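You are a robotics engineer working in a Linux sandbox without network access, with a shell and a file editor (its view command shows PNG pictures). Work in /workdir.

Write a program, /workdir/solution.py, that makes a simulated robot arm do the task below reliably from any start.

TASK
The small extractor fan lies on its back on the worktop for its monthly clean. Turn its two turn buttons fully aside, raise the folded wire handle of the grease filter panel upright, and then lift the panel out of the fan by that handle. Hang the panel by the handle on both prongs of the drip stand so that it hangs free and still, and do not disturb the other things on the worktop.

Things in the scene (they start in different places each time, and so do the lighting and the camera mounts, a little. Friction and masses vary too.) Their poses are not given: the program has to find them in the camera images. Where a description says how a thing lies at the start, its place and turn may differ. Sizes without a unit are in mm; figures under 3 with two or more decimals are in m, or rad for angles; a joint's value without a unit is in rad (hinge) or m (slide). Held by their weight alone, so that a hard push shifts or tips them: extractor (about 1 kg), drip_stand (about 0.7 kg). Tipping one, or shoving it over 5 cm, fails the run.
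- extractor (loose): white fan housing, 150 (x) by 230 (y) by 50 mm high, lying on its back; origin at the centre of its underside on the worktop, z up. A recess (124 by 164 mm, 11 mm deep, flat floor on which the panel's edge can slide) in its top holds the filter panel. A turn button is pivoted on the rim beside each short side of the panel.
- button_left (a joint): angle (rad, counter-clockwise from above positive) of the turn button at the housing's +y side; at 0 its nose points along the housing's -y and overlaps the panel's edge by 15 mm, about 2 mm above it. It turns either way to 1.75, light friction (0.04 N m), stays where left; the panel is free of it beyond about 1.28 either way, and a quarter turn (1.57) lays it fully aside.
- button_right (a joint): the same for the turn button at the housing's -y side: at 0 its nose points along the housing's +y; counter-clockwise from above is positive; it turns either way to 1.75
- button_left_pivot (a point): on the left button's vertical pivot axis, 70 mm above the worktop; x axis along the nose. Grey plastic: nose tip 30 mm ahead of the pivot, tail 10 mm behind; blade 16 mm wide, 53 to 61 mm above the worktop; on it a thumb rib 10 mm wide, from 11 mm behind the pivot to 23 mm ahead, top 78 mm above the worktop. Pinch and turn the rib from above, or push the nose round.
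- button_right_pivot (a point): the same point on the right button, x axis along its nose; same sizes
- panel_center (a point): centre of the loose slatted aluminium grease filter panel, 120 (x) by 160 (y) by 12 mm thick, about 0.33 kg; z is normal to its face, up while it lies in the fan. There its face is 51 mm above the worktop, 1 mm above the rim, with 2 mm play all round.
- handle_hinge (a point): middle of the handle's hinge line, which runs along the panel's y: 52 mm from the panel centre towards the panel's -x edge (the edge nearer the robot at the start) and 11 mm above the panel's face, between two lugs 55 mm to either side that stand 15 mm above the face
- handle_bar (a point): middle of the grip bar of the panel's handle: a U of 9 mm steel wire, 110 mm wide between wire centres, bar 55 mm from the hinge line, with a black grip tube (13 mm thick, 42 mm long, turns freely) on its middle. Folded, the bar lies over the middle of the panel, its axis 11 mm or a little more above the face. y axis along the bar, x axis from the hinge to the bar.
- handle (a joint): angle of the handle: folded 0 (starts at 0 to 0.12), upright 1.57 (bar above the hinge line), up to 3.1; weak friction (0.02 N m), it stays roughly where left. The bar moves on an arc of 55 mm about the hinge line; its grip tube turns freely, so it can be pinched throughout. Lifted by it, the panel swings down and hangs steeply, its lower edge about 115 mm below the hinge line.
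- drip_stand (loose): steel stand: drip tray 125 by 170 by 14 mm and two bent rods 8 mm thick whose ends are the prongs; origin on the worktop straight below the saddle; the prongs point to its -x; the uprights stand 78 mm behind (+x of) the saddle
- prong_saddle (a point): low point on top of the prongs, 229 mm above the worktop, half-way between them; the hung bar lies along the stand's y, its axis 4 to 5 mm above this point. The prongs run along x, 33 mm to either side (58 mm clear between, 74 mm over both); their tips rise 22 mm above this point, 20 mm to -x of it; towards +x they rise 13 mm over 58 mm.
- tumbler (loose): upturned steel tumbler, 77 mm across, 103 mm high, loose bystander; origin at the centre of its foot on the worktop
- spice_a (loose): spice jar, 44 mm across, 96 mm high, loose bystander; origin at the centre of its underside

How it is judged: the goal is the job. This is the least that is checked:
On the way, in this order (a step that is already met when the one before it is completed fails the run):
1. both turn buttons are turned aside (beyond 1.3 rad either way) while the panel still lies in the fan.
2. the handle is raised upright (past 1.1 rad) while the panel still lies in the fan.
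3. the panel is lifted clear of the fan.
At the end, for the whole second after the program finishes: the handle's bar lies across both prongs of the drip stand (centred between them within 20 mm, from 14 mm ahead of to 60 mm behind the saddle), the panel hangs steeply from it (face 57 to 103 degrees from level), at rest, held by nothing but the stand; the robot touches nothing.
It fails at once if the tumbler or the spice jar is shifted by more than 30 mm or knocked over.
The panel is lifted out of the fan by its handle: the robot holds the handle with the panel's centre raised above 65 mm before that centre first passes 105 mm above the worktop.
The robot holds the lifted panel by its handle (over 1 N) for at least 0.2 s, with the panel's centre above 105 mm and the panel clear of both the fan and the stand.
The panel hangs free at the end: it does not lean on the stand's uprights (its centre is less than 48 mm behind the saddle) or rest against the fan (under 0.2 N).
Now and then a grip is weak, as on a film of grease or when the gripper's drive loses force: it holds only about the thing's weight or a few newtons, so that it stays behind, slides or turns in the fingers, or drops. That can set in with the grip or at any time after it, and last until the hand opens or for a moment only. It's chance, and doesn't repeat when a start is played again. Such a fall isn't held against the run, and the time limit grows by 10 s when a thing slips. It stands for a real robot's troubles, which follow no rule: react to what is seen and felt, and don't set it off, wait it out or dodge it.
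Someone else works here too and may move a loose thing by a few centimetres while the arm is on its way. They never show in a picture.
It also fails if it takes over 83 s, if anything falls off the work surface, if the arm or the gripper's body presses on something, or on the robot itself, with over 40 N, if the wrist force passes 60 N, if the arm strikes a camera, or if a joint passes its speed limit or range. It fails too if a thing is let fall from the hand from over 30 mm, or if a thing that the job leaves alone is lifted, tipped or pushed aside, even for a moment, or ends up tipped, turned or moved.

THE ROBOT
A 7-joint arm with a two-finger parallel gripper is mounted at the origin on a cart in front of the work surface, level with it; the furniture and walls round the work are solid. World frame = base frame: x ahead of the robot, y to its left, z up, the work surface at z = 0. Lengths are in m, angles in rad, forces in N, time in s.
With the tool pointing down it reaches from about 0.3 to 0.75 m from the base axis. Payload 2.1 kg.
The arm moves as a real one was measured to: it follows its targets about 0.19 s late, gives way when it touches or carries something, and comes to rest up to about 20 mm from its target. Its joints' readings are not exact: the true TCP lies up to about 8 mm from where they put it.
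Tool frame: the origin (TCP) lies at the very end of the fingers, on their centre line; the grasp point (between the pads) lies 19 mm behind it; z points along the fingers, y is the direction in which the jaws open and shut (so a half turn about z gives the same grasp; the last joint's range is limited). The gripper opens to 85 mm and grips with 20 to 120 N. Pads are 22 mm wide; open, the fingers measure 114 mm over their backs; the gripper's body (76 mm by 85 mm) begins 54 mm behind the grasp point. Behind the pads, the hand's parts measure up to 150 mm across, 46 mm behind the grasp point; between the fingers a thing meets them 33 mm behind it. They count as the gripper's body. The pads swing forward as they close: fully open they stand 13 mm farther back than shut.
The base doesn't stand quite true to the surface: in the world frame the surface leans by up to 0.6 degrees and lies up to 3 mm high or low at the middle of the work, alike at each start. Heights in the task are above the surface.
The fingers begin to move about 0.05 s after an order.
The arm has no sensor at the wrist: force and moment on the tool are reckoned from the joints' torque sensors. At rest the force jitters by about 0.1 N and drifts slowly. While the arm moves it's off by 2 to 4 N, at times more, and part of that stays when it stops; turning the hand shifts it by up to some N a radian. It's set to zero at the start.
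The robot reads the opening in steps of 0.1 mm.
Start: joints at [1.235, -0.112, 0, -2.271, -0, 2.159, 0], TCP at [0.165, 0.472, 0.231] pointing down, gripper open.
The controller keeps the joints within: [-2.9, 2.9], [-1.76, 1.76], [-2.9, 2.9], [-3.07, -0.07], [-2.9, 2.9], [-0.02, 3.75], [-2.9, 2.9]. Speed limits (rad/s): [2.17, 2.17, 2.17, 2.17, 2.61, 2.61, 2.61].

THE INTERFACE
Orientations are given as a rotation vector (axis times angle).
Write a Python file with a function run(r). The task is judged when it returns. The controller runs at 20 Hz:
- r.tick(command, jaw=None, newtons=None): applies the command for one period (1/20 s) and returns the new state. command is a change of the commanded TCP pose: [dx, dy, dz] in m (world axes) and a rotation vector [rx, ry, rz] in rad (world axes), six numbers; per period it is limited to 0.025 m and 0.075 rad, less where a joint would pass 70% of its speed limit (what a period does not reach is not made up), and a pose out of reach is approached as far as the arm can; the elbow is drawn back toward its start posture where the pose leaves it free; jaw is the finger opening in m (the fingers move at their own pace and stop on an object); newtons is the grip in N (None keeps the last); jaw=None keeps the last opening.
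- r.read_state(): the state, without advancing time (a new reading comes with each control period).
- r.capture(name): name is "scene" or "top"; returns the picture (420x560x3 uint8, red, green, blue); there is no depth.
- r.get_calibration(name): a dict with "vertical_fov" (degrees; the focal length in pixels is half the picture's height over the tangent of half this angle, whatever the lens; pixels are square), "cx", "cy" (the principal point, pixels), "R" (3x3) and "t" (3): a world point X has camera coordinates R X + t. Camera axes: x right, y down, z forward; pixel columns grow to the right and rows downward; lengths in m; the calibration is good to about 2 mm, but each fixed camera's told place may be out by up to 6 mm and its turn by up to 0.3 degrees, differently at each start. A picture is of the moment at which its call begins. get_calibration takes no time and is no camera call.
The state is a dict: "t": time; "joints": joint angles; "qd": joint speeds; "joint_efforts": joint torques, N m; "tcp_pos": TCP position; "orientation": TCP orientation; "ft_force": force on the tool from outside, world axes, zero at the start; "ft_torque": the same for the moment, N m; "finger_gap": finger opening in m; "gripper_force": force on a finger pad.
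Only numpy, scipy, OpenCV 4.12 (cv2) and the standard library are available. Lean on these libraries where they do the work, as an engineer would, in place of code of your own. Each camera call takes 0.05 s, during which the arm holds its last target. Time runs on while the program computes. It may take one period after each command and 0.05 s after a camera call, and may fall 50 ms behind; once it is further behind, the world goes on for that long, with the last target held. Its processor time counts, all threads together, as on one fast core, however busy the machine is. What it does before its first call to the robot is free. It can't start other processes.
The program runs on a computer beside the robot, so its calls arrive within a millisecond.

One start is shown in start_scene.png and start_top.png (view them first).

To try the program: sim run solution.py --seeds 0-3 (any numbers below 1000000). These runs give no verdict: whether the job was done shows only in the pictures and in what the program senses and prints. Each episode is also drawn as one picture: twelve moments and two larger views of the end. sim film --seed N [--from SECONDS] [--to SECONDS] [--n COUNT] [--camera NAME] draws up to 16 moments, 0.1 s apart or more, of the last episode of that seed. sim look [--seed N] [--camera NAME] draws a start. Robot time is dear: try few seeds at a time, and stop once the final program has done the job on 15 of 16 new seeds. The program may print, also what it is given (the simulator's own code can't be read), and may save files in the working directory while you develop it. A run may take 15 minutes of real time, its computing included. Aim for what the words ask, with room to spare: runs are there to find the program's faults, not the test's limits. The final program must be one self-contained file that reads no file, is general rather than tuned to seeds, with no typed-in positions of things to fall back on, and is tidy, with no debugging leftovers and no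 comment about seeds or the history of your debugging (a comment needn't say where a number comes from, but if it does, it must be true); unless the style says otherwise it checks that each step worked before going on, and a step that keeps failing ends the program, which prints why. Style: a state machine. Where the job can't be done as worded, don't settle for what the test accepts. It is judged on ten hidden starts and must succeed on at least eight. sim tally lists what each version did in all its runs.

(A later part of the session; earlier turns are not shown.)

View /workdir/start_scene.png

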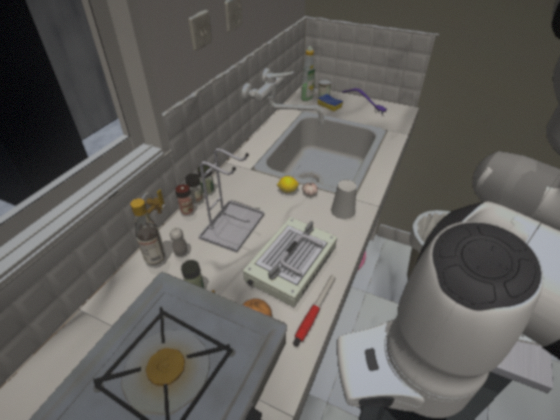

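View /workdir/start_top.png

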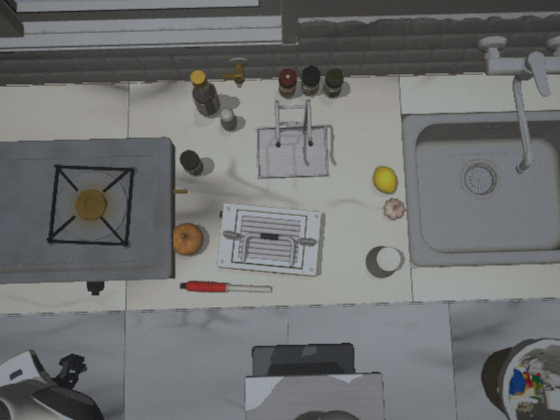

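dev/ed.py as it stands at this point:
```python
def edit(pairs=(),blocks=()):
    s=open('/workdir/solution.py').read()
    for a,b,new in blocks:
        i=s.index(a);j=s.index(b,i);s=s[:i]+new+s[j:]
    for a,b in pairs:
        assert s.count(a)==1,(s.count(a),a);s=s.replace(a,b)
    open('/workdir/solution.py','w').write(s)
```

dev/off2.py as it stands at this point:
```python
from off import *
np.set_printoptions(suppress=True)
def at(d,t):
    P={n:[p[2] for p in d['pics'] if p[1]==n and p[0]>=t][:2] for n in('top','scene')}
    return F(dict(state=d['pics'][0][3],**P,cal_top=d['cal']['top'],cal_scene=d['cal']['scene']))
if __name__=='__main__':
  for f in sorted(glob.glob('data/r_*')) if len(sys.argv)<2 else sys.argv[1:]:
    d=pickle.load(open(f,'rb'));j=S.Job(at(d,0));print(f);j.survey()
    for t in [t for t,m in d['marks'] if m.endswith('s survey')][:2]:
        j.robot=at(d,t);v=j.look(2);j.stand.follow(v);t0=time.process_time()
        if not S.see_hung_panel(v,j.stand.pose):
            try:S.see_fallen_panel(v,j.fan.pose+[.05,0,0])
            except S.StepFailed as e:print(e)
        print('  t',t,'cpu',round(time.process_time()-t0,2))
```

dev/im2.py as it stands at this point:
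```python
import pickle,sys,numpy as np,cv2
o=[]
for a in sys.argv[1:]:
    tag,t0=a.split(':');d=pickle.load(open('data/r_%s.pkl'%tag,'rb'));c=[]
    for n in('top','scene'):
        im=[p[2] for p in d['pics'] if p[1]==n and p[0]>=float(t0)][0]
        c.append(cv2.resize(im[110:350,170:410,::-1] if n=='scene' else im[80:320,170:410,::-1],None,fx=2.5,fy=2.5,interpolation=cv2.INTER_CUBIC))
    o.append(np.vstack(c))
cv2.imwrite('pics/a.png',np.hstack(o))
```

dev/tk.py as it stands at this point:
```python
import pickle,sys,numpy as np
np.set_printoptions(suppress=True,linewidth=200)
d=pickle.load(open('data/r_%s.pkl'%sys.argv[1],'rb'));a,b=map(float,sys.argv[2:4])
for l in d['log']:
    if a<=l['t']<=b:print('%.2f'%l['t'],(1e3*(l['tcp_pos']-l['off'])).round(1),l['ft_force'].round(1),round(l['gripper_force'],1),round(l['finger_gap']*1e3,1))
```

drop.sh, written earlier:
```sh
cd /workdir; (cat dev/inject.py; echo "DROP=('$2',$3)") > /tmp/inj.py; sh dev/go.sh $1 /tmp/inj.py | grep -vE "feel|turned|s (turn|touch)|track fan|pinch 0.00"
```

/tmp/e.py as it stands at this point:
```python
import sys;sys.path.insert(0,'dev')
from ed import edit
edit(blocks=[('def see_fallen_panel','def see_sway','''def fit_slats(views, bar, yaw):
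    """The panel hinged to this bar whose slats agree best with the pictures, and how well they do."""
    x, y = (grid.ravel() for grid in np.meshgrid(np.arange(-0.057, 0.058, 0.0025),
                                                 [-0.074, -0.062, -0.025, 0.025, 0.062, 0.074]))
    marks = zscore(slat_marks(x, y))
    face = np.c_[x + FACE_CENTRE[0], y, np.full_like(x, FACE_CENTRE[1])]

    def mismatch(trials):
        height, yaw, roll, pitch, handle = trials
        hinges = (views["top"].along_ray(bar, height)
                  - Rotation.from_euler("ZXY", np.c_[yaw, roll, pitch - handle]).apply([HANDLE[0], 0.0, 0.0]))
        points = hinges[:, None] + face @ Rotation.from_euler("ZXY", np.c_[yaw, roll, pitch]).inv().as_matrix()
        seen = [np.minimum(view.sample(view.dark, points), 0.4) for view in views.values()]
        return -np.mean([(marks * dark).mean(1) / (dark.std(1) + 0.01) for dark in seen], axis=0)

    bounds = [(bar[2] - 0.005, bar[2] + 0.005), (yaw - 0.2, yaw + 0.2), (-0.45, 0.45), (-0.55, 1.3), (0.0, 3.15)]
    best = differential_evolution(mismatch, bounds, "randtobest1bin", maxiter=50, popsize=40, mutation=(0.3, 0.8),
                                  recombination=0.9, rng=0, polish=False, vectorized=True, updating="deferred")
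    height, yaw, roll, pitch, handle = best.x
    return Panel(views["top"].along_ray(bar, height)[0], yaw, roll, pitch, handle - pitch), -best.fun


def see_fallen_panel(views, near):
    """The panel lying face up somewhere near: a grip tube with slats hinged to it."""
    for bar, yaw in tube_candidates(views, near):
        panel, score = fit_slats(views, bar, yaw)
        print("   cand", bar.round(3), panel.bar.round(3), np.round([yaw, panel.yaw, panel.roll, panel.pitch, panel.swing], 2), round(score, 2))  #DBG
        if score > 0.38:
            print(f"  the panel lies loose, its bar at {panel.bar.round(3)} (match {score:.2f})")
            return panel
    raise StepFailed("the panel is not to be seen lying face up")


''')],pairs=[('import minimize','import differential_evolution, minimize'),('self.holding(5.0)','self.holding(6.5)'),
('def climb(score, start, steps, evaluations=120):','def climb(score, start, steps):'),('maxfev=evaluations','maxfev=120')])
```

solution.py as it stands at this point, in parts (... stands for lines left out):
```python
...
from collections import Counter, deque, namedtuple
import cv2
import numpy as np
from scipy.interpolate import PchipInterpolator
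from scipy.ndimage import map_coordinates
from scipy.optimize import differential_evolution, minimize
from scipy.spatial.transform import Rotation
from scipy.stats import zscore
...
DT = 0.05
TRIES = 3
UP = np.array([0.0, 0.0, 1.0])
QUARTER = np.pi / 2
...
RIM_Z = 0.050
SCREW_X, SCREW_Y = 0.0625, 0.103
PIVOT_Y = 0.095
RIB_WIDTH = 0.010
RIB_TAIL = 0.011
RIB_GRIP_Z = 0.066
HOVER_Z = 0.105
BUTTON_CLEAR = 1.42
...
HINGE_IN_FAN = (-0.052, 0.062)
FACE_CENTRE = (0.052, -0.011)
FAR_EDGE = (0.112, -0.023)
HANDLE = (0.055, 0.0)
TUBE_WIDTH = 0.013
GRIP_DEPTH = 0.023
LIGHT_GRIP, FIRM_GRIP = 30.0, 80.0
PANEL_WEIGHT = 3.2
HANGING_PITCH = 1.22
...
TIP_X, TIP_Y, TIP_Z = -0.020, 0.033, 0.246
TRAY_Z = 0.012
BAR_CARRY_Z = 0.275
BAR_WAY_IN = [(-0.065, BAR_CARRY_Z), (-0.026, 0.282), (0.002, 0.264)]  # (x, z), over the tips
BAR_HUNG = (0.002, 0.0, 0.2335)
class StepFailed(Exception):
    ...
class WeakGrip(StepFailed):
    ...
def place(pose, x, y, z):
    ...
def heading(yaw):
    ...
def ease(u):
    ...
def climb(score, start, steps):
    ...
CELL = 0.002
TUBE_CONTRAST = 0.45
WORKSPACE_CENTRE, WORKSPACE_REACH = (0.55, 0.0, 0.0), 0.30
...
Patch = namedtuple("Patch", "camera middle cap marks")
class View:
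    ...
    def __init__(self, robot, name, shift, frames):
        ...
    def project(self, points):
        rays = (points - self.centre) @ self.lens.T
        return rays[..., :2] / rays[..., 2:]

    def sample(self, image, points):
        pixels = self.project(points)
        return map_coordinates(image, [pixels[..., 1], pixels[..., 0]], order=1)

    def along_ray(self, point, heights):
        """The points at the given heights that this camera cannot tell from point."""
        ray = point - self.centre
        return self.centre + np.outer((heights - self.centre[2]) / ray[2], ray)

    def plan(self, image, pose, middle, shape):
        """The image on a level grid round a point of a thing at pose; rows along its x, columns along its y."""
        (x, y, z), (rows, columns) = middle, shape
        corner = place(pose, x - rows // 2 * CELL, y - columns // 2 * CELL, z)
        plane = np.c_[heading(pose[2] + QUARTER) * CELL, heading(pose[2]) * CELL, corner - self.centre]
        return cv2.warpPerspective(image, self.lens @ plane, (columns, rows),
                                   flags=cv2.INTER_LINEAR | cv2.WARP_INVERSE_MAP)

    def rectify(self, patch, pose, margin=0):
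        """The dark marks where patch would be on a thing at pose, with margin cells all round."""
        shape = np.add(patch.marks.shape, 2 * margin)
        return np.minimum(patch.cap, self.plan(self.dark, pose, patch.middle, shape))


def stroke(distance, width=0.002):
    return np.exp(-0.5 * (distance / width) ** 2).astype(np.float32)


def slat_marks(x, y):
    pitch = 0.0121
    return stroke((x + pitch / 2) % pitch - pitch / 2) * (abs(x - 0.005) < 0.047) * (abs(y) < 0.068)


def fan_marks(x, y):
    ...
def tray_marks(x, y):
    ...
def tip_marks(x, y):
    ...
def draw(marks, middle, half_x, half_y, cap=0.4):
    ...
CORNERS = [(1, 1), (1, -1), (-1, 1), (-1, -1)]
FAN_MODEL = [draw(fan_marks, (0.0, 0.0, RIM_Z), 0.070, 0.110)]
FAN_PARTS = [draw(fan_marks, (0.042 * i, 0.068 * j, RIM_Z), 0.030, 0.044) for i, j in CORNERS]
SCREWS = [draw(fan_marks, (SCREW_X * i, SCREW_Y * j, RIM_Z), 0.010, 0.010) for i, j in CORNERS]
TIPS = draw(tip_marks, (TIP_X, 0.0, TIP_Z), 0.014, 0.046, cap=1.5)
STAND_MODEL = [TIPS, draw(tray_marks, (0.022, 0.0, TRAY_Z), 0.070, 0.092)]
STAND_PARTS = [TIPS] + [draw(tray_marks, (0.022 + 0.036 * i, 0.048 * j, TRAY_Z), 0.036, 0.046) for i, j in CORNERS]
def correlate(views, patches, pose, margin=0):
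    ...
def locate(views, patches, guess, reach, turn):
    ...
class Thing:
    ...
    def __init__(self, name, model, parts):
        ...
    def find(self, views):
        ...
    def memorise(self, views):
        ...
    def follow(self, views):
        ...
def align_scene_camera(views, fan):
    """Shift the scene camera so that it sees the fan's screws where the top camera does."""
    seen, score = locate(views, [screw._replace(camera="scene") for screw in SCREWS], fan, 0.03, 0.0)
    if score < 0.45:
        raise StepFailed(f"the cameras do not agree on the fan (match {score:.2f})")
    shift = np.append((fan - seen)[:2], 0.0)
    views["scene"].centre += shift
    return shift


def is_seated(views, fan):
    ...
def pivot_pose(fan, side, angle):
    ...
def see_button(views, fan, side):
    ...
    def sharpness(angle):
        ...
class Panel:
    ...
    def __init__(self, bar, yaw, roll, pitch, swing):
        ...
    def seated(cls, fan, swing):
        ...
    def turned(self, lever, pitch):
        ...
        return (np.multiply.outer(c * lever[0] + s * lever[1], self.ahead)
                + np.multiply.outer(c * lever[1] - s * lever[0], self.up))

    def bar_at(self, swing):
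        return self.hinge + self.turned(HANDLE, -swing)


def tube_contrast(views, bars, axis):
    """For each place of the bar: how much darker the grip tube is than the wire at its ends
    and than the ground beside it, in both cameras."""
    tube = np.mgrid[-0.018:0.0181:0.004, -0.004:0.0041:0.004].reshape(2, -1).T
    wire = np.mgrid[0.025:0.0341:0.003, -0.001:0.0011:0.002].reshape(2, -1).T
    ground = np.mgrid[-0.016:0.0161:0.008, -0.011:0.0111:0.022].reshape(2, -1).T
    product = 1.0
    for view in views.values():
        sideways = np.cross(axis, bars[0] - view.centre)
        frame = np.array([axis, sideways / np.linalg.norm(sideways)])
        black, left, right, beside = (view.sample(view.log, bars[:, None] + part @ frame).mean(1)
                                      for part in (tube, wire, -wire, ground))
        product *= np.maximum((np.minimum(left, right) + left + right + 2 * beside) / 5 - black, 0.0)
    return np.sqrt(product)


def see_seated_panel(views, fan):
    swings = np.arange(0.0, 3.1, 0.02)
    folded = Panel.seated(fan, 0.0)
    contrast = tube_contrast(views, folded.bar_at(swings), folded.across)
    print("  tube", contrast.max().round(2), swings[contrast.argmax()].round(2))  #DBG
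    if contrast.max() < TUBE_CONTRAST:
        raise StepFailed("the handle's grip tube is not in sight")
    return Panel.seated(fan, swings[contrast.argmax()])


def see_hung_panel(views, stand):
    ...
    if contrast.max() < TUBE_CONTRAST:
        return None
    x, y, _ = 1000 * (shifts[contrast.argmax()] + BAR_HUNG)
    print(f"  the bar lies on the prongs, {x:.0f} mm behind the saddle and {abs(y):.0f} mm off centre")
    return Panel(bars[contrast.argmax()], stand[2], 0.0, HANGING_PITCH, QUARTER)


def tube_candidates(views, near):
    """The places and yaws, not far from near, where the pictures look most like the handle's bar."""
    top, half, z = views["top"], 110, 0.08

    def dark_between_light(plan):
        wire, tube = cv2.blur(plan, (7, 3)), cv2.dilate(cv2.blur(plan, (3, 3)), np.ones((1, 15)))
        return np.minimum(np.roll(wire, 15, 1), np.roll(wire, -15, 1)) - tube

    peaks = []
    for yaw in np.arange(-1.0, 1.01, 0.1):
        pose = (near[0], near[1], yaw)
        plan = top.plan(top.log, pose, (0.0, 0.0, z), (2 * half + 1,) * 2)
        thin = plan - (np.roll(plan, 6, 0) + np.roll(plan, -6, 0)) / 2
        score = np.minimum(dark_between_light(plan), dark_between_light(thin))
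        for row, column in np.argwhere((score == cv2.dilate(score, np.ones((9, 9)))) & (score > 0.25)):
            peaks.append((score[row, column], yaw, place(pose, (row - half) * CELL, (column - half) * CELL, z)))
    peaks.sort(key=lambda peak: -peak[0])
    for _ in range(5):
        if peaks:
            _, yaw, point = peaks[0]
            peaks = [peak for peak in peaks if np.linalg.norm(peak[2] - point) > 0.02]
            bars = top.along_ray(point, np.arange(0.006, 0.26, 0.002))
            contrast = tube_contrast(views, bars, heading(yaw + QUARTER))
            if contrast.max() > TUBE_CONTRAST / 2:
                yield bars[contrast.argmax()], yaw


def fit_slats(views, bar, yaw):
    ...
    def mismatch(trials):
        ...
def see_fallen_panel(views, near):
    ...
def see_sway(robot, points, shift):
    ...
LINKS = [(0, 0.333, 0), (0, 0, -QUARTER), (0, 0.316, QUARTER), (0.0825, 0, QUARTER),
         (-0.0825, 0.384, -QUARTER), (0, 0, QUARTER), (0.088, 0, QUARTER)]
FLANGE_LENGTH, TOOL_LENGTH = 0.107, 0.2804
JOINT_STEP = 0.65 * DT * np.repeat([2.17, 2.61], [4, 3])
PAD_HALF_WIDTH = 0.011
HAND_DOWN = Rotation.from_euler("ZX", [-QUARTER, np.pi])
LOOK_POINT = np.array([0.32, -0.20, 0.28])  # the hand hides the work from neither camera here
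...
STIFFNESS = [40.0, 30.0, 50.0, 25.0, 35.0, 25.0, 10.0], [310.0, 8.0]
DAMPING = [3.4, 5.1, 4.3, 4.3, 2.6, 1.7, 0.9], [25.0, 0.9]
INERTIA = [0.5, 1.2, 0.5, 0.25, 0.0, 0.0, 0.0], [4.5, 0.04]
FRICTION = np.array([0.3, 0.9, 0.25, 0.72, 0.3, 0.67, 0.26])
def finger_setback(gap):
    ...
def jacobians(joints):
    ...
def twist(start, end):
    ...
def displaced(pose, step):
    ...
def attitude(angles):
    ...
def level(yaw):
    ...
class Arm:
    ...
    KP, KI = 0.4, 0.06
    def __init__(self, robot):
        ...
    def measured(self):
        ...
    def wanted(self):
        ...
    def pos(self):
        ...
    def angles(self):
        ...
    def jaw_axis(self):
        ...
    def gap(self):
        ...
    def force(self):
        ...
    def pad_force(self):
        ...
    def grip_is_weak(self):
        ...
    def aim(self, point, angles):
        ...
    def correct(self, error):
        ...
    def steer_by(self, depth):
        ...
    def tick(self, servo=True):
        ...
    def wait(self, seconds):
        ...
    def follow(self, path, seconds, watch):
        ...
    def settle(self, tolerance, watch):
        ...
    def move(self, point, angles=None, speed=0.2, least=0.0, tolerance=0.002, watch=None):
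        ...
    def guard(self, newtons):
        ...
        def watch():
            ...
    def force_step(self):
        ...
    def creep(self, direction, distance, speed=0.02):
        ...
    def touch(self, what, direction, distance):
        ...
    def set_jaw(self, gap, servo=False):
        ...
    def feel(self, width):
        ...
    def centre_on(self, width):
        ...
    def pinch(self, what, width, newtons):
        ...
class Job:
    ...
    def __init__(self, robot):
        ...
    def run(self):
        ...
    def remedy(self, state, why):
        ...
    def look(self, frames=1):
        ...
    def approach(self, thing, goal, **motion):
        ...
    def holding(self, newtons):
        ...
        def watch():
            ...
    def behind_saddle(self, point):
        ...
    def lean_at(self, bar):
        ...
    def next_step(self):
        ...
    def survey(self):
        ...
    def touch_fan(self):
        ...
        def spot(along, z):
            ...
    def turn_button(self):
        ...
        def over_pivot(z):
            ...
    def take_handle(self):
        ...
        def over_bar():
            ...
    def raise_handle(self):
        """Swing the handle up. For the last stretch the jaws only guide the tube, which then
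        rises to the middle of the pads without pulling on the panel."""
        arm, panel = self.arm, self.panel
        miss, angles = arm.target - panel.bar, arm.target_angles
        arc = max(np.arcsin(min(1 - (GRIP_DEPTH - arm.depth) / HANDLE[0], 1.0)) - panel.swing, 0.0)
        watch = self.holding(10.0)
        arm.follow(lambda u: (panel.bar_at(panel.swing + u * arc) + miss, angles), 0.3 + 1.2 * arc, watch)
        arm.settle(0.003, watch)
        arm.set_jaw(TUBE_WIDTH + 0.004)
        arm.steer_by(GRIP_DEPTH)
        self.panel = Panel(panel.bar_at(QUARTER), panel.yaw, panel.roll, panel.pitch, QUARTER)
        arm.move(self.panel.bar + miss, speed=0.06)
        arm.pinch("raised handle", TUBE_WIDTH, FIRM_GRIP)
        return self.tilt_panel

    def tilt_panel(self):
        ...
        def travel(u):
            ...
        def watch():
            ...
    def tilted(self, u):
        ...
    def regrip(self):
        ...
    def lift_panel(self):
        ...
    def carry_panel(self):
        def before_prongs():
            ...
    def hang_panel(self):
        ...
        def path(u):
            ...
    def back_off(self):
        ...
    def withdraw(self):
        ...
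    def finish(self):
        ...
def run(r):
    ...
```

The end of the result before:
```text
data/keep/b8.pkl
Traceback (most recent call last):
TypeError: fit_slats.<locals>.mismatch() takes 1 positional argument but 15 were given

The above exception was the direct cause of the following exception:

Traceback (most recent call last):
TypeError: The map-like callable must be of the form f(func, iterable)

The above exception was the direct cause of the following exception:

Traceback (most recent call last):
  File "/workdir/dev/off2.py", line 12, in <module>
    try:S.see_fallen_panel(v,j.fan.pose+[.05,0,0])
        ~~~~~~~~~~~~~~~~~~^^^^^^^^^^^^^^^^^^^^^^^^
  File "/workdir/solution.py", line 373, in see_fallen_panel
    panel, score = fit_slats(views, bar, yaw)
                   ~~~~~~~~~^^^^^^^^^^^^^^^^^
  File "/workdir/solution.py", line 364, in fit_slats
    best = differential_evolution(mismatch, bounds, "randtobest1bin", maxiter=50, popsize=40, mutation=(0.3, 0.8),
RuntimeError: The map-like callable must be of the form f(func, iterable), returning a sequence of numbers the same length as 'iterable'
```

```bash
cd /workdir; cat > /tmp/e.py <<'E'
import sys;sys.path.insert(0,'dev')
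from ed import edit
edit(blocks=[('    best = differential_evolution','    height, yaw, roll, pitch, handle = best.x','''    best = differential_evolution(mismatch, bounds, strategy="randtobest1bin", maxiter=50, popsize=40,
                                  mutation=(0.3, 0.8), recombination=0.9, rng=0, polish=False,
                                  vectorized=True, updating="deferred")
''')])
E
python3 /tmp/e.py; OMP_NUM_THREADS=1 python3 dev/off2.py data/keep/* data/r_0.06353.pkl data/r_0.03468.pkl data/r_0.06381.pkl data/r_0.07334.pkl| grep -E "data|cand|cpu"
```

```text
data/keep/b8.pkl
   cand [0.484 0.073 0.062] [0.483 0.073 0.067] [ 0.1   0.08 -0.01  0.06  0.1 ] 0.56
  t 0.0 cpu 0.48
   cand [0.355 0.064 0.092] [0.355 0.064 0.091] [ 0.1   0.06 -0.05  0.15  2.82] 0.66
  t 39.6 cpu 0.84
data/keep/b9.pkl
   cand [ 0.486 -0.002  0.07 ] [ 0.486 -0.002  0.071] [-0.2  -0.22 -0.02  0.09  0.14] 0.48
  t 0.0 cpu 0.51
   cand [0.425 0.01  0.056] [0.425 0.01  0.061] [-0.5  -0.33 -0.26 -0.12  0.53] 0.31
   cand [0.645 0.284 0.078] [0.644 0.284 0.081] [0.4  0.29 0.17 1.21 1.67] 0.21
   cand [ 0.824 -0.023  0.114] [ 0.823 -0.023  0.117] [ 0.7   0.85 -0.23  0.53  1.4 ] 0.28
   cand [ 0.836 -0.001  0.082] [ 0.837 -0.002  0.08 ] [-0.8  -0.6   0.17  1.06 -1.02] 0.34
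  t 43.0583 cpu 1.72
data/keep/r_0.03874.pkl
   cand [0.523 0.081 0.064] [0.522 0.081 0.069] [-0.3  -0.3   0.02 -0.02  0.25] 0.49
  t 0.0 cpu 0.48
   cand [0.449 0.105 0.122] [0.449 0.105 0.122] [-0.3  -0.3  -0.03  0.12  1.88] 0.58
  t 38.95 cpu 0.9
data/keep/r_0.06002.pkl
   cand [0.484 0.073 0.062] [0.483 0.073 0.067] [ 0.1   0.08 -0.01  0.06  0.1 ] 0.56
  t 0.0 cpu 0.59
   cand [ 0.823 -0.081  0.01 ] [ 0.823 -0.081  0.01 ] [0.3  0.1  0.03 0.45 1.9 ] 0.21
   cand [ 0.416 -0.156  0.006] [ 0.416 -0.155  0.011] [ 0.5   0.6  -0.06  0.77  1.39] 0.13
   cand [0.668 0.158 0.258] [0.667 0.158 0.26 ] [ 0.7   0.79 -0.44  0.87  0.23] 0.22
   cand [0.633 0.274 0.094] [0.634 0.275 0.089] [-0.2  -0.29  0.3   0.78 -0.43] 0.23
   cand [0.627 0.257 0.08 ] [0.628 0.258 0.078] [-0.8  -0.83  0.18  0.84  0.09] 0.23
  t 41.4167 cpu 2.69
data/keep/r_0.06840.pkl
   cand [ 0.486 -0.002  0.07 ] [ 0.486 -0.002  0.071] [-0.2  -0.22 -0.02  0.09  0.14] 0.48
  t 0.0 cpu 0.53
   cand [0.538 0.012 0.07 ] [0.538 0.012 0.07 ] [-0.3  -0.34 -0.04  0.17  2.66] 0.5
  t 43.9583 cpu 0.68
data/r_0.06353.pkl
   cand [ 0.828 -0.021  0.078] [ 0.827 -0.021  0.08 ] [ 0.2   0.18  0.28 -0.3   0.66] 0.25
   cand [ 0.82  -0.074  0.082] [ 0.822 -0.075  0.077] [0.1  0.15 0.01 0.78 1.67] 0.26
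   cand [0.535 0.102 0.068] [0.535 0.102 0.073] [ 0.1   0.11 -0.03  0.06  0.16] 0.52
  t 0.0 cpu 1.3
  t 47.825 cpu 0.03
data/r_0.03468.pkl
   cand [0.869 0.165 0.006] [0.867 0.165 0.011] [-0.2  -0.29 -0.07  0.33  1.58] 0.2
   cand [ 0.541 -0.015  0.066] [ 0.541 -0.015  0.069] [-0.    0.04 -0.01  0.06  0.12] 0.51
  t 0.0 cpu 0.82
  t 47.2333 cpu 0.03
data/r_0.06381.pkl
   cand [0.537 0.014 0.066] [0.537 0.014 0.065] [-0.1  -0.09  0.01  0.01  0.07] 0.48
  t 0.0 cpu 0.56
   cand [0.537 0.014 0.066] [0.537 0.014 0.065] [-0.1  -0.1   0.   -0.    0.07] 0.56
  t 32.45 cpu 0.5
data/r_0.07334.pkl
   cand [0.484 0.039 0.062] [0.484 0.039 0.064] [-0.1  -0.07  0.05  0.03  0.09] 0.46
  t 0.0 cpu 0.49
  t 47.6667 cpu 0.04
```

```bash
cd /workdir; cat > /tmp/e.py <<'E'
import sys;sys.path.insert(0,'dev')
from ed import edit
edit(blocks=[('def tube_candidates','def see_sway','''def find_slats(views, near):
    """The pose at which the top camera sees the panel's slats, foreshortened by any slope."""
    def squeezed(factor):
        return draw(lambda x, y: slat_marks(x / factor, y), (0.0, 0.0, RIM_Z), 0.058 * factor, 0.078)

    pose, score = max((locate(views, [squeezed(factor)], (near[0], near[1], 0.0), 0.2, 1.0)
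                       for factor in (1.0, 0.9, 0.8, 0.7, 0.6)), key=lambda found: found[1])
    print("   slats", pose.round(3), round(score, 2))  #DBG
    if score < 0.4:
        raise StepFailed(f"the panel is not to be seen lying face up (match {score:.2f})")
    return pose


def see_fallen_panel(views, near):
    """The panel lying loose: its face from the slats in both cameras, then its bar on the arc about the hinge."""
    pose = find_slats(views, near)
    x, y = (grid.ravel() for grid in np.meshgrid(np.arange(-0.057, 0.058, 0.0025),
                                                 np.outer([-1, 1], [0.012, 0.038, 0.058, 0.065, 0.073])))
    marks, face = zscore(slat_marks(x, y)), np.c_[x, y, np.zeros_like(x)]

    def frames(trials):
        ahead, aside, height, turn, roll, pitch = trials
        centres = views["top"].along_ray(place(pose, ahead, aside, RIM_Z), height)
        return centres, Rotation.from_euler("ZXY", np.transpose([pose[2] + turn, roll, pitch]))

    def mismatch(trials):
        centres, rotations = frames(trials)
        points = centres[:, None] + face @ rotations.inv().as_matrix()
        seen = [np.minimum(view.sample(view.dark, points), 0.4) for view in views.values()]
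        return -np.mean([(marks * dark).mean(1) / (dark.std(1) + 0.01) for dark in seen], axis=0)

    bounds = [(-0.003, 0.003), (-0.005, 0.005), (0.008, 0.11), (-0.15, 0.15), (-0.45, 0.45), (-0.55, 1.0)]
    best = differential_evolution(mismatch, bounds, strategy="randtobest1bin", maxiter=50, popsize=40,
                                  recombination=0.9, rng=0, polish=False, vectorized=True, updating="deferred")
    centre, rotation = frames(best.x)
    yaw, roll, pitch = rotation.as_euler("ZXY")
    lever = np.subtract(HANDLE, FACE_CENTRE)
    folded = Panel(centre + rotation.apply([lever[0], 0.0, lever[1]]), yaw, roll, pitch, -pitch)

    swings = np.arange(0.0, 3.15, 0.04) - pitch
    slack = np.mgrid[-2:3, -1:2, -2:3].reshape(3, -1).T * [0.0015, 0.002, 0.002]
    bars = (folded.bar_at(swings)[:, None] + slack).reshape(-1, 3)
    contrast = tube_contrast(views, bars, folded.across)
    if contrast.max() < 0.8 * TUBE_CONTRAST:
        raise StepFailed("the fallen panel's grip tube is not in sight")
    bar = bars[contrast.argmax()]
    swing = swings[np.linalg.norm(folded.bar_at(swings) - bar, axis=1).argmin()]
    print("   cand", best.x.round(3), round(best.fun, 2), contrast.max().round(2), (bar - folded.bar_at(swing)).round(4))  #DBG
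    print(f"  the panel lies loose: bar at {bar.round(3)}, angles {np.round([yaw, roll, pitch, swing], 2)}")
    return Panel(bar, yaw, roll, pitch, swing)


'''),('    def along_ray','    def plan','''    def along_ray(self, points, heights):
        """The points at the given heights that this camera cannot tell from points."""
        rays = points - self.centre
        return self.centre + rays * ((heights - self.centre[2]) / rays[..., 2])[..., None]

'''),('    def plan','def stroke','''    def rectify(self, patch, pose, margin=0):
        """The dark marks where patch would be on a thing at pose, with margin cells all round."""
        rows, columns = np.add(patch.marks.shape, 2 * margin)
        x, y, z = patch.middle
        corner = place(pose, x - rows // 2 * CELL, y - columns // 2 * CELL, z)
        plane = np.c_[heading(pose[2] + QUARTER) * CELL, heading(pose[2]) * CELL, corner - self.centre]
        return np.minimum(patch.cap, cv2.warpPerspective(self.dark, self.lens @ plane, (columns, rows),
                                                         flags=cv2.INTER_LINEAR | cv2.WARP_INVERSE_MAP))


''')])
E
python3 /tmp/e.py; OMP_NUM_THREADS=1 python3 dev/off2.py data/keep/* data/r_0.06353.pkl data/r_0.03468.pkl data/r_0.06381.pkl data/r_0.07334.pkl| grep -E "data|cand|cpu|slats|panel"
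```

```text
data/keep/b8.pkl
   slats [0.48  0.073 0.078] 0.7
   cand [-0.    -0.001  0.046 -0.002 -0.002  0.021] -0.49 1.0 [-0.0006 -0.      0.0004]
  the panel lies loose: bar at [0.482 0.073 0.064], angles [ 0.08 -0.    0.02  0.1 ]
  t 0.0 cpu 2.21
   slats [0.458 0.071 0.065] 0.83
   cand [-0.     0.001  0.045  0.024  0.143  0.045] -0.66 0.92 [-0.0041  0.0022  0.0021]
  the panel lies loose: bar at [0.356 0.059 0.087], angles [0.09 0.14 0.05 2.63]
  t 39.6 cpu 1.73
data/keep/b9.pkl
   slats [ 0.482 -0.002 -0.215] 0.7
   cand [-0.     0.     0.047 -0.003 -0.01   0.025] -0.47 1.24 [ 0.0004 -0.0001 -0.0002]
  the panel lies loose: bar at [ 0.485 -0.003  0.071], angles [-0.22 -0.01  0.03  0.21]
  t 0.0 cpu 1.27
   slats [ 0.538 -0.017 -0.259] 0.78
   cand [-0.    -0.002  0.056 -0.006 -0.008 -0.179] -0.66 1.16 [-0.0026  0.0019  0.0004]
  the panel lies loose: bar at [0.429 0.012 0.06 ], angles [-0.26 -0.01 -0.18  3.1 ]
  t 43.0583 cpu 1.71
data/keep/r_0.03874.pkl
   slats [ 0.521  0.082 -0.311] 0.67
   cand [-0.    -0.003  0.045  0.005  0.023  0.022] -0.46 1.05 [ 0.0002  0.002  -0.0002]
  the panel lies loose: bar at [0.524 0.081 0.063], angles [-0.31  0.02  0.02  0.1 ]
  t 0.0 cpu 2.02
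   slats [ 0.513  0.086 -0.297] 0.78
   cand [ 0.    -0.001  0.05   0.002  0.011  0.103] -0.53 1.07 [-0.001   0.0014  0.0047]
  the panel lies loose: bar at [0.446 0.105 0.123], angles [-0.3   0.01  0.1   1.9 ]
  t 38.95 cpu 1.99
data/keep/r_0.06002.pkl
   slats [0.48  0.073 0.078] 0.7
   cand [-0.    -0.001  0.046 -0.002 -0.002  0.021] -0.49 1.0 [-0.0006 -0.      0.0004]
  the panel lies loose: bar at [0.482 0.073 0.064], angles [ 0.08 -0.    0.02  0.1 ]
  t 0.0 cpu 1.75
   slats [ 0.331  0.139 -0.036] 0.33
the panel is not to be seen lying face up (match 0.33)
  t 41.4167 cpu 0.94
data/keep/r_0.06840.pkl
   slats [ 0.482 -0.002 -0.215] 0.7
   cand [-0.     0.     0.047 -0.003 -0.01   0.025] -0.47 1.24 [ 0.0004 -0.0001 -0.0002]
  the panel lies loose: bar at [ 0.485 -0.003  0.071], angles [-0.22 -0.01  0.03  0.21]
  t 0.0 cpu 1.79
   slats [ 0.625 -0.017 -0.334] 0.71
   cand [ 0.    -0.002  0.021  0.003  0.017  0.167] -0.43 1.07 [-0.0009  0.0012  0.0018]
  the panel lies loose: bar at [0.538 0.011 0.069], angles [-0.33  0.02  0.17  2.63]
  t 43.9583 cpu 1.11
data/r_0.06353.pkl
   slats [0.532 0.1   0.116] 0.67
   cand [ 0.     0.     0.036  0.035  0.184 -0.063] -0.47 1.05 [0.0015 0.002  0.002 ]
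  the panel lies loose: bar at [0.535 0.098 0.065], angles [ 0.15  0.18 -0.06  0.38]
  t 0.0 cpu 1.34
  t 47.825 cpu 0.02
data/r_0.03468.pkl
   slats [ 0.537 -0.014  0.04 ] 0.73
   cand [ 0.    -0.     0.04  -0.007 -0.052 -0.383] -0.46 0.57 [ 0.0039 -0.0021  0.002 ]
  the panel lies loose: bar at [ 0.539 -0.017  0.057], angles [ 0.03 -0.05 -0.38  0.46]
  t 0.0 cpu 1.67
  t 47.2333 cpu 0.02
data/r_0.06381.pkl
   slats [ 0.535  0.014 -0.099] 0.67
   cand [-0.    -0.001  0.046 -0.003 -0.021  0.009] -0.45 1.14 [-0.0003 -0.0019  0.0002]
  the panel lies loose: bar at [0.538 0.01  0.063], angles [-0.1  -0.02  0.01  0.11]
  t 0.0 cpu 1.84
   slats [ 0.535  0.014 -0.097] 0.71
   cand [-0.    -0.002  0.049  0.    -0.01   0.035] -0.5 1.16 [ 0.0002  0.0019 -0.0004]
  the panel lies loose: bar at [0.538 0.014 0.066], angles [-0.1  -0.01  0.04  0.08]
  t 32.45 cpu 1.78
data/r_0.07334.pkl
   slats [ 0.48   0.04  -0.076] 0.56
   cand [0.    0.    0.048 0.008 0.045 0.022] -0.43 1.24 [-0.0004 -0.0022  0.0004]
  the panel lies loose: bar at [0.483 0.038 0.063], angles [-0.07  0.04  0.02  0.06]
  t 0.0 cpu 1.94
  t 47.6667 cpu 0.03
```

```bash
cd /workdir; cat > /tmp/e.py <<'E'
import sys;sys.path.insert(0,'dev')
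from ed import edit
edit(pairs=[('ahead, aside, height, turn','height, turn'),('place(pose, ahead, aside, RIM_Z)','place(pose, 0.0, 0.0, RIM_Z)'),
('(-0.003, 0.003), (-0.005, 0.005), (0.008, 0.11), (-0.15, 0.15)','(0.004, 0.11), (-0.1, 0.1)'),('strategy="randtobest1bin", maxiter=50, popsize=40','strategy="rand1bin", maxiter=60, popsize=40, mutation=0.5'),
('    def along_ray(self, points, heights):\n        """The points at the given heights that this camera cannot tell from points."""\n        rays = points - self.centre\n        return self.centre + rays * ((heights - self.centre[2]) / rays[..., 2])[..., None]',
'    def along_ray(self, point, heights):\n        """The points at the given heights that this camera cannot tell from point."""\n        ray = point - self.centre\n        return self.centre + np.multiply.outer((heights - self.centre[2]) / ray[2], ray)'),
('    if score < 0.4:\n        raise StepFailed(f"the panel is not','    if score < 0.45:\n        raise StepFailed(f"the panel is not')])
E
python3 /tmp/e.py; OMP_NUM_THREADS=1 python3 dev/off2.py data/keep/* data/r_0.06353.pkl data/r_0.03468.pkl data/r_0.06381.pkl data/r_0.07334.pkl| grep -E "cand|panel"; sh dev/drop.sh 10 carry_panel 1.2; sh dev/drop.sh 11 hang_panel 0.2
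```

```text
   cand [ 0.047 -0.004 -0.01   0.026] -0.49 1.0 [-0.0004 -0.002   0.0004]
  the panel lies loose: bar at [0.483 0.072 0.063], angles [ 0.07 -0.01  0.03  0.05]
   cand [0.045 0.027 0.14  0.031] -0.66 0.9 [-0.004   0.0022  0.0021]
  the panel lies loose: bar at [0.355 0.059 0.086], angles [0.09 0.14 0.03 2.65]
   cand [ 0.047 -0.003 -0.007  0.025] -0.47 1.24 [ 0.0004 -0.0001 -0.0002]
  the panel lies loose: bar at [ 0.485 -0.003  0.07 ], angles [-0.22 -0.01  0.02  0.22]
   cand [ 0.057 -0.002 -0.004 -0.158] -0.64 1.16 [-0.0029 -0.      0.0004]
  the panel lies loose: bar at [0.429 0.012 0.059], angles [-0.26 -0.   -0.16  3.16]
   cand [0.046 0.001 0.005 0.02 ] -0.45 1.04 [-0.0006 -0.0018  0.0004]
  the panel lies loose: bar at [0.524 0.08  0.063], angles [-0.31  0.01  0.02  0.1 ]
   cand [0.052 0.003 0.01  0.113] -0.52 1.08 [-0.0015  0.      0.004 ]
  the panel lies loose: bar at [0.446 0.105 0.125], angles [-0.29  0.01  0.11  1.89]
   cand [ 0.047 -0.004 -0.01   0.026] -0.49 1.0 [-0.0004 -0.002   0.0004]
  the panel lies loose: bar at [0.483 0.072 0.063], angles [ 0.07 -0.01  0.03  0.05]
the panel is not to be seen lying face up (match 0.33)
   cand [ 0.047 -0.003 -0.007  0.025] -0.47 1.24 [ 0.0004 -0.0001 -0.0002]
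  the panel lies loose: bar at [ 0.485 -0.003  0.07 ], angles [-0.22 -0.01  0.02  0.22]
   cand [0.062 0.014 0.07  0.223] -0.42 0.48 [ 0.0037 -0.0004 -0.002 ]
  the panel lies loose: bar at [0.53  0.011 0.102], angles [-0.32  0.07  0.22  2.78]
   cand [ 0.048 -0.003 -0.014  0.036] -0.46 1.1 [-0.0005 -0.002   0.0004]
  the panel lies loose: bar at [0.535 0.099 0.066], angles [ 0.11 -0.01  0.04  0.08]
   cand [ 0.041 -0.011 -0.075 -0.397] -0.46 0.58 [ 0.004  -0.0021  0.002 ]
  the panel lies loose: bar at [ 0.539 -0.016  0.058], angles [ 0.03 -0.08 -0.4   0.48]
the fallen panel's grip tube is not in sight
   cand [0.049 0.009 0.002 0.044] -0.47 1.15 [-0.0003 -0.002   0.0004]
  the panel lies loose: bar at [0.538 0.012 0.065], angles [-0.09  0.    0.04  0.04]
   cand [0.047 0.004 0.038 0.022] -0.43 1.25 [-0.0004 -0.0021  0.0004]
  the panel lies loose: bar at [0.483 0.037 0.063], angles [-0.07  0.04  0.02  0.06]
seed 10: ran (48.39 s, 4.24 s of it while the program computed)
  peaks (forces smoothed over 0.04 s; joint_speed as a share of its limit): {'wrist_N': 5.83, 'joint_speed': 0.66}
  printed:
    tag 0.05027
      0.0 s survey
      stand at [ 0.668 -0.011 -0.047] (match 0.70)
      fan at [0.497 0.045 0.166] (match 0.67)
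      buttons [0.11 0.04]
      tube 0.7 0.18
      the arm's offset is [ 0.0042 -0.0053  0.003 ]
      centre [ 0.0002 -0.0005 -0.0003]
      centre [0.0014 0.0007 0.0003]
     23.9 s take_handle
      face [0.4984 0.0449 0.0496]
      centre [ 0.0009  0.0002 -0.0012]
      pinch 0.011832 29.2
     30.1 s raise_handle
      pinch 0.010608 77.9
     34.3 s tilt_panel
      track stand [0. 0. 0.] 1.00
     37.0 s lift_panel
     38.2 s carry_panel
      failed: the handle slipped out of the fingers
     39.9 s withdraw
     42.7 s survey
      track stand [ 0.0242 -0.0038  0.0037] 0.86
      the stand has moved by [ 0.024 -0.004  0.004]
      hung? 0.1
      seated? 0.32 0.32
       slats [0.601 0.021 0.024] 0.69
      failed: the fallen panel's grip tube is not in sight
     44.5 s survey
      track stand [ 0.     -0.      0.0009] 0.86
      hung? 0.11
      seated? 0.33 0.3
       slats [0.601 0.021 0.023] 0.69
      failed: the fallen panel's grip tube is not in sight
     45.7 s survey
      track stand [ 0.     -0.      0.0001] 0.86
      hung? 0.1
      seated? 0.32 0.29
       slats [0.601 0.021 0.023] 0.69
    giving up, survey keeps failing: the fallen panel's grip tube is not in sight
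    end 47.0917
seed 10 drawn, picture: /workdir/pics/film_28_10.png
1 run
seed 11: ran (48.69 s, 3.99 s of it while the program computed)
  peaks (forces smoothed over 0.04 s; joint_speed as a share of its limit): {'wrist_N': 5.45, 'joint_speed': 0.63}
  printed:
    tag 0.05337
      0.0 s survey
      stand at [ 0.69  -0.078 -0.056] (match 0.70)
      fan at [0.514 0.034 0.327] (match 0.73)
      buttons [ 0.18 -0.21]
      tube 1.11 0.14
      the arm's offset is [ 0.0123 -0.0024  0.0033]
      centre [ 0.0001 -0.0003 -0.0002]
      centre [0.0012 0.0005 0.0002]
     24.4 s take_handle
      face [0.5163 0.0344 0.0495]
      centre [ 0.0009  0.0005 -0.0014]
      pinch 0.011696 29.2
     30.5 s raise_handle
      pinch 0.010608 77.9
     33.3 s tilt_panel
      track stand [0. 0. 0.] 1.00
     36.0 s lift_panel
     37.3 s carry_panel
      track stand [-0.0002  0.0004 -0.0047] 0.60
     39.8 s hang_panel
      failed: the handle slipped out of the fingers
     40.5 s withdraw
     43.3 s survey
      track stand [ 0.0057 -0.0004  0.0121] 0.83
      the stand has moved by [ 0.006 -0.     0.012]
      hung? 0.25
      seated? 0.27 0.39
       slats [ 0.601 -0.11  -0.342] 0.61
      failed: the fallen panel's grip tube is not in sight
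     44.8 s survey
      track stand [0. 0. 0.] 0.83
      hung? 0.25
      seated? 0.27 0.38
       slats [ 0.601 -0.111 -0.341] 0.61
      failed: the fallen panel's grip tube is not in sight
     46.0 s survey
      track stand [ 0.     -0.     -0.0003] 0.82
      hung? 0.25
      seated? 0.27 0.36
       slats [ 0.601 -0.11  -0.344] 0.61
    giving up, survey keeps failing: the fallen panel's grip tube is not in sight
    end 47.3917
seed 11 drawn, picture: /workdir/pics/film_29_11.png
1 run
```

```bash
cd /workdir; cp data/r_0.05027.pkl data/keep/b10.pkl; cp data/r_0.05337.pkl data/keep/b11.pkl; python3 dev/im2.py 0.05027:42.6 0.05337:43.2; python3 dev/tk.py 0.05027 30 34.3 | awk 'NR%4==0'
```

View /workdir/pics/a.png

```text
30.18 [498.6  45.1  50.7] [ 4.3  0.5 -0.2] 29.2 11.8
30.38 [498.6  45.1  50.8] [ 4.3  0.3 -0.6] 29.2 11.8
30.57 [498.3  45.   53.2] [ 4.9 -0.  -0.9] 29.2 11.8
30.77 [496.2  44.6  62.3] [ 4.4  0.4 -1. ] 29.2 11.8
30.98 [490.5  43.6  74.5] [5.  0.7 0.7] 29.2 11.8
31.18 [481.8  42.1  84.9] [6.2 1.  0.9] 29.3 11.8
31.38 [472.9  40.5  91.9] [6.3 0.7 0.7] 29.4 11.8
31.57 [465.8  39.3  95.6] [ 4.9 -0.   0.9] 29.4 11.8
31.77 [462.2  38.7  97.1] [5.4 0.1 1.9] 29.5 11.8
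31.98 [461.6  38.6  97.2] [ 6.  -0.1  3.1] 29.6 11.8
32.17 [461.6  38.6  97.2] [ 6.2 -0.1  3.1] 29.6 11.8
32.38 [461.6  38.6  97.2] [ 6.3 -0.1  3.5] 29.6 11.8
32.58 [461.5  38.6  97.2] [ 6.1 -0.1  4.2] 29.7 11.8
32.77 [456.6  39.   93.7] [4.6 0.4 0.8] 0.3 17.0
32.98 [450.6  37.9  91.8] [4.2 0.4 1. ] 0.3 17.0
33.17 [444.7  36.9  92.7] [ 3.4 -0.1  0.4] 0.2 17.0
33.38 [443.5  36.7  92.7] [3.2 0.  0.3] 0.2 17.0
33.58 [443.5  36.7  92.7] [ 3.3 -0.   0.4] 0.1 17.0
33.77 [443.6  36.7  92.7] [3.2 0.  0.3] 0.1 17.0
33.98 [443.5  36.7  92.7] [3.3 0.1 0.4] 0.2 17.0
34.17 [443.8  36.6  93. ] [ 3.3 -0.   0.6] 78.0 10.6
```

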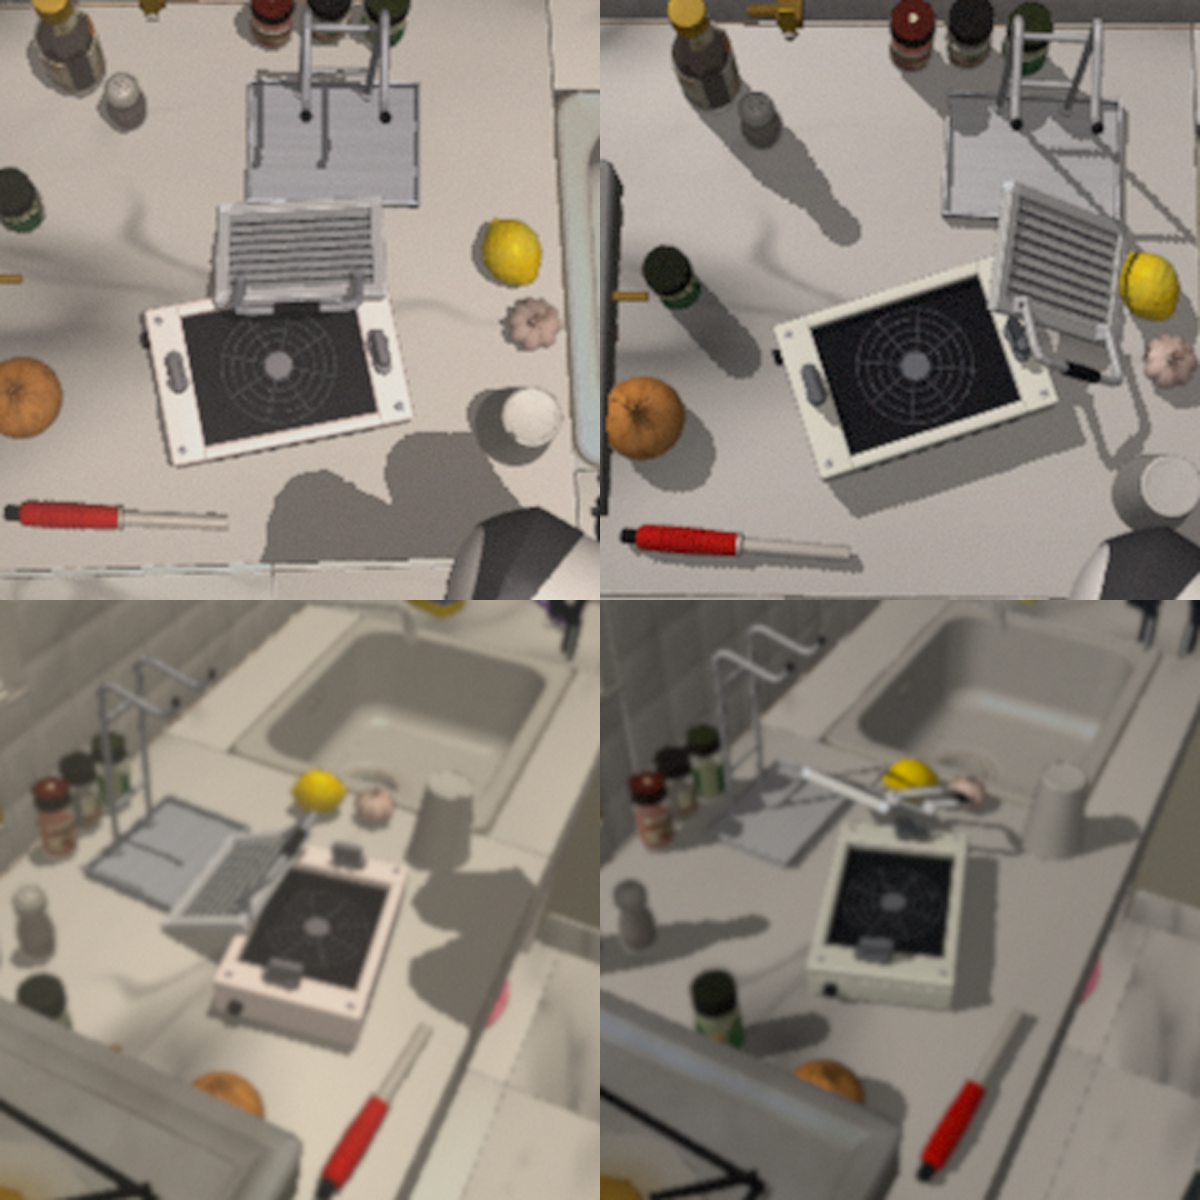

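```bash
cd /workdir; cat > /tmp/e.py <<'E'
import sys;sys.path.insert(0,'dev')
from ed import edit
edit(blocks=[('def tube_contrast','def see_seated','''def tube_contrasts(views, bars, axis):
    """For each camera and each place of the bar: how much darker the grip tube is than the wire
    at its ends and than the ground beside it."""
    tube = np.mgrid[-0.018:0.0181:0.004, -0.004:0.0041:0.004].reshape(2, -1).T
    wire = np.mgrid[0.025:0.0341:0.003, -0.001:0.0011:0.002].reshape(2, -1).T
    ground = np.mgrid[-0.016:0.0161:0.008, -0.011:0.0111:0.022].reshape(2, -1).T
    contrasts = []
    for view in views.values():
        sideways = np.cross(axis, bars - view.centre)
        frames = np.stack(np.broadcast_arrays(axis, sideways / np.linalg.norm(sideways, axis=1, keepdims=True)), 1)
        black, left, right, beside = (view.sample(view.log, bars[:, None] + part @ frames).mean(1)
                                      for part in (tube, wire, -wire, ground))
        contrasts.append((np.minimum(left, right) + left + right + 2 * beside) / 5 - black)
    return np.maximum(contrasts, 0.0)


def tube_contrast(views, bars, axis):
    """High only where both cameras see the tube."""
    return np.sqrt(tube_contrasts(views, bars, axis).prod(0))


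'''),('def see_fallen_panel','def see_sway','''def see_fallen_panel(views, near):
    """The panel lying loose: the height, slope and handle angle that best explain slats and tube together."""
    pose = find_slats(views, near)
    x, y = (grid.ravel() for grid in np.meshgrid(np.arange(-0.057, 0.058, 0.0025),
                                                 np.outer([-1, 1], [0.02, 0.05, 0.063, 0.073])))
    marks, face = zscore(slat_marks(x, y)), np.c_[x, y, np.zeros_like(x)]

    def geometry(trials):
        height, slant, roll, pitch, handle = trials
        centres = views["top"].along_ray(place(pose, 0.0, 0.0, RIM_Z), height)
        yaw = pose[2] + slant + 0.2 * np.tan(roll)
        panels, handles = (Rotation.from_euler("ZXY", np.c_[yaw, roll, dip]) for dip in (pitch, pitch - handle))
        bars = centres - panels.apply(np.insert(FACE_CENTRE, 1, 0.0)) + handles.apply(np.insert(HANDLE, 1, 0.0))
        return centres, panels, bars

    def mismatch(trials):
        centres, panels, bars = geometry(trials)
        points = centres[:, None] + face @ panels.inv().as_matrix()
        seen = [np.minimum(view.sample(view.dark, points), 0.4) for view in views.values()]
        top, scene = ((marks * dark).mean(1) / (dark.std(1) + 0.01) for dark in seen)
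        tube = np.minimum(tube_contrasts(views, bars, panels.apply([0.0, 1.0, 0.0])), 1.2)
        return -(top + 0.5 * scene + 0.3 * tube[0] + 0.3 * np.sqrt(tube.prod(0)))

    bounds = [(0.004, 0.11), (-0.08, 0.08), (-0.9, 0.9), (-0.55, 1.0), (0.0, 3.15)]
    best = differential_evolution(mismatch, bounds, strategy="rand1bin", maxiter=90, popsize=40, mutation=0.5,
                                  recombination=0.9, rng=0, polish=False, vectorized=True, updating="deferred")
    _, rotation, bar = geometry(best.x)
    yaw, roll, pitch = rotation[0].as_euler("ZXY")
    bars = bar + 0.001 * np.mgrid[-4:5, -4:5, -4:5].reshape(3, -1).T
    contrast = tube_contrast(views, bars, rotation[0].apply([0.0, 1.0, 0.0]))
    print("   cand", best.x.round(3), round(best.fun, 2), contrast.max().round(2), (bars[contrast.argmax()] - bar).round(4))  #DBG
    if contrast.max() < TUBE_CONTRAST:
        raise StepFailed("the fallen panel's grip tube is not in sight")
    panel = Panel(bars[contrast.argmax()], yaw, roll, pitch, best.x[-1] - pitch)
    print(f"  the panel lies loose: bar at {panel.bar.round(3)}, angles {np.round([yaw, roll, pitch, panel.swing], 2)}")
    return panel


''')],pairs=[('max(np.arcsin(min(1 - (GRIP_DEPTH - arm.depth) / HANDLE[0], 1.0)) - panel.swing, 0.0)','max(QUARTER / 2 - panel.swing, 0.0)'),('For the last stretch','From half-way')])
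E
python3 /tmp/e.py; OMP_NUM_THREADS=1 python3 dev/off2.py data/keep/* data/r_0.06353.pkl data/r_0.03468.pkl data/r_0.06381.pkl data/r_0.07334.pkl| grep -E "data|cand|panel|cpu"
```

```text
data/keep/b10.pkl
   cand [ 0.042  0.007 -0.138  0.05   0.308] -1.08 0.69 [[ 0.    -0.004  0.001]]
  the panel lies loose: bar at [0.499 0.044 0.071], angles [ 0.14 -0.14  0.05  0.26]
  t 0.0 cpu 1.75
   cand [ 0.048 -0.001 -0.095  0.5    2.649] -1.13 0.78 [[0. 0. 0.]]
  the panel lies loose: bar at [0.531 0.029 0.128], angles [ 0.   -0.1   0.5   2.15]
  t 42.7333 cpu 2.16
data/keep/b11.pkl
   cand [ 0.05  -0.     0.005  0.087  0.203] -1.48 1.23 [[ 0.     0.    -0.002]]
  the panel lies loose: bar at [0.518 0.034 0.069], angles [0.33 0.01 0.09 0.12]
  t 0.0 cpu 1.44
   cand [0.055 0.031 0.615 0.067 2.754] -1.16 0.79 [[ 0.002 -0.002 -0.004]]
  the panel lies loose: bar at [ 0.499 -0.116  0.083], angles [-0.17  0.62  0.07  2.69]
  t 43.2917 cpu 2.34
data/keep/b8.pkl
   cand [ 0.037 -0.004  0.173 -0.027  0.268] -1.4 0.95 [[0.    0.003 0.003]]
  the panel lies loose: bar at [0.482 0.072 0.065], angles [ 0.11  0.17 -0.03  0.3 ]
  t 0.0 cpu 1.55
   cand [ 0.049 -0.007  0.122  0.095  2.88 ] -1.58 0.96 [[-0.001  0.003  0.004]]
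  the panel lies loose: bar at [0.355 0.061 0.088], angles [0.08 0.12 0.09 2.79]
  t 39.6 cpu 1.75
data/keep/b9.pkl
   cand [0.046 0.003 0.016 0.034 0.235] -1.48 1.24 [[0. 0. 0.]]
  the panel lies loose: bar at [ 0.484 -0.003  0.07 ], angles [-0.21  0.02  0.03  0.2 ]
  t 0.0 cpu 1.55
   cand [ 0.057  0.001  0.021 -0.192  2.983] -1.71 1.17 [[-0.003  0.001  0.004]]
  the panel lies loose: bar at [0.429 0.012 0.06 ], angles [-0.25  0.02 -0.19  3.18]
  t 43.0583 cpu 1.44
data/keep/r_0.03874.pkl
   cand [0.046 0.    0.03  0.001 0.133] -1.39 1.05 [[ 0.    -0.001 -0.002]]
  the panel lies loose: bar at [0.524 0.08  0.062], angles [-0.31  0.03  0.    0.13]
  t 0.0 cpu 1.72
   cand [0.052 0.001 0.018 0.13  2.024] -1.57 1.08 [[-0.001  0.001  0.002]]
  the panel lies loose: bar at [0.446 0.105 0.124], angles [-0.29  0.02  0.13  1.89]
  t 38.95 cpu 2.18
data/keep/r_0.06002.pkl
   cand [ 0.037 -0.004  0.173 -0.027  0.268] -1.4 0.95 [[0.    0.003 0.003]]
  the panel lies loose: bar at [0.482 0.072 0.065], angles [ 0.11  0.17 -0.03  0.3 ]
  t 0.0 cpu 1.67
the panel is not to be seen lying face up (match 0.33)
  t 41.4167 cpu 0.77
data/keep/r_0.06840.pkl
   cand [0.046 0.003 0.016 0.034 0.235] -1.48 1.24 [[0. 0. 0.]]
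  the panel lies loose: bar at [ 0.484 -0.003  0.07 ], angles [-0.21  0.02  0.03  0.2 ]
  t 0.0 cpu 1.8
   cand [0.022 0.006 0.057 0.16  2.813] -1.52 1.08 [[0.    0.001 0.001]]
  the panel lies loose: bar at [0.538 0.01  0.068], angles [-0.32  0.06  0.16  2.65]
  t 43.9583 cpu 1.97
data/r_0.06353.pkl
   cand [ 0.038  0.008 -0.109  0.006  0.329] -1.49 1.09 [[ 0.001 -0.004 -0.001]]
  the panel lies loose: bar at [0.534 0.1   0.066], angles [ 0.1  -0.11  0.01  0.32]
  t 0.0 cpu 1.0
  t 47.825 cpu 0.02
data/r_0.03468.pkl
   cand [0.047 0.001 0.007 0.018 0.167] -1.31 0.73 [[-0.001  0.     0.   ]]
  the panel lies loose: bar at [ 0.539 -0.014  0.068], angles [0.04 0.01 0.02 0.15]
  t 0.0 cpu 1.81
  t 47.2333 cpu 0.04
data/r_0.06381.pkl
   cand [ 0.042 -0.002 -0.124 -0.006  0.284] -1.4 1.13 [[ 0.001 -0.004 -0.004]]
  the panel lies loose: bar at [0.538 0.013 0.064], angles [-0.13 -0.12 -0.01  0.29]
  t 0.0 cpu 1.63
   cand [0.049 0.001 0.003 0.025 0.101] -1.47 1.16 [[ 0.    -0.001 -0.001]]
  the panel lies loose: bar at [0.538 0.013 0.065], angles [-0.1   0.    0.02  0.08]
  t 32.45 cpu 1.08
data/r_0.07334.pkl
   cand [ 0.048 -0.004  0.035  0.014  0.065] -1.33 1.25 [[ 0.    -0.003 -0.001]]
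  the panel lies loose: bar at [0.484 0.036 0.061], angles [-0.07  0.03  0.01  0.05]
  t 0.0 cpu 1.23
  t 47.6667 cpu 0.02
```

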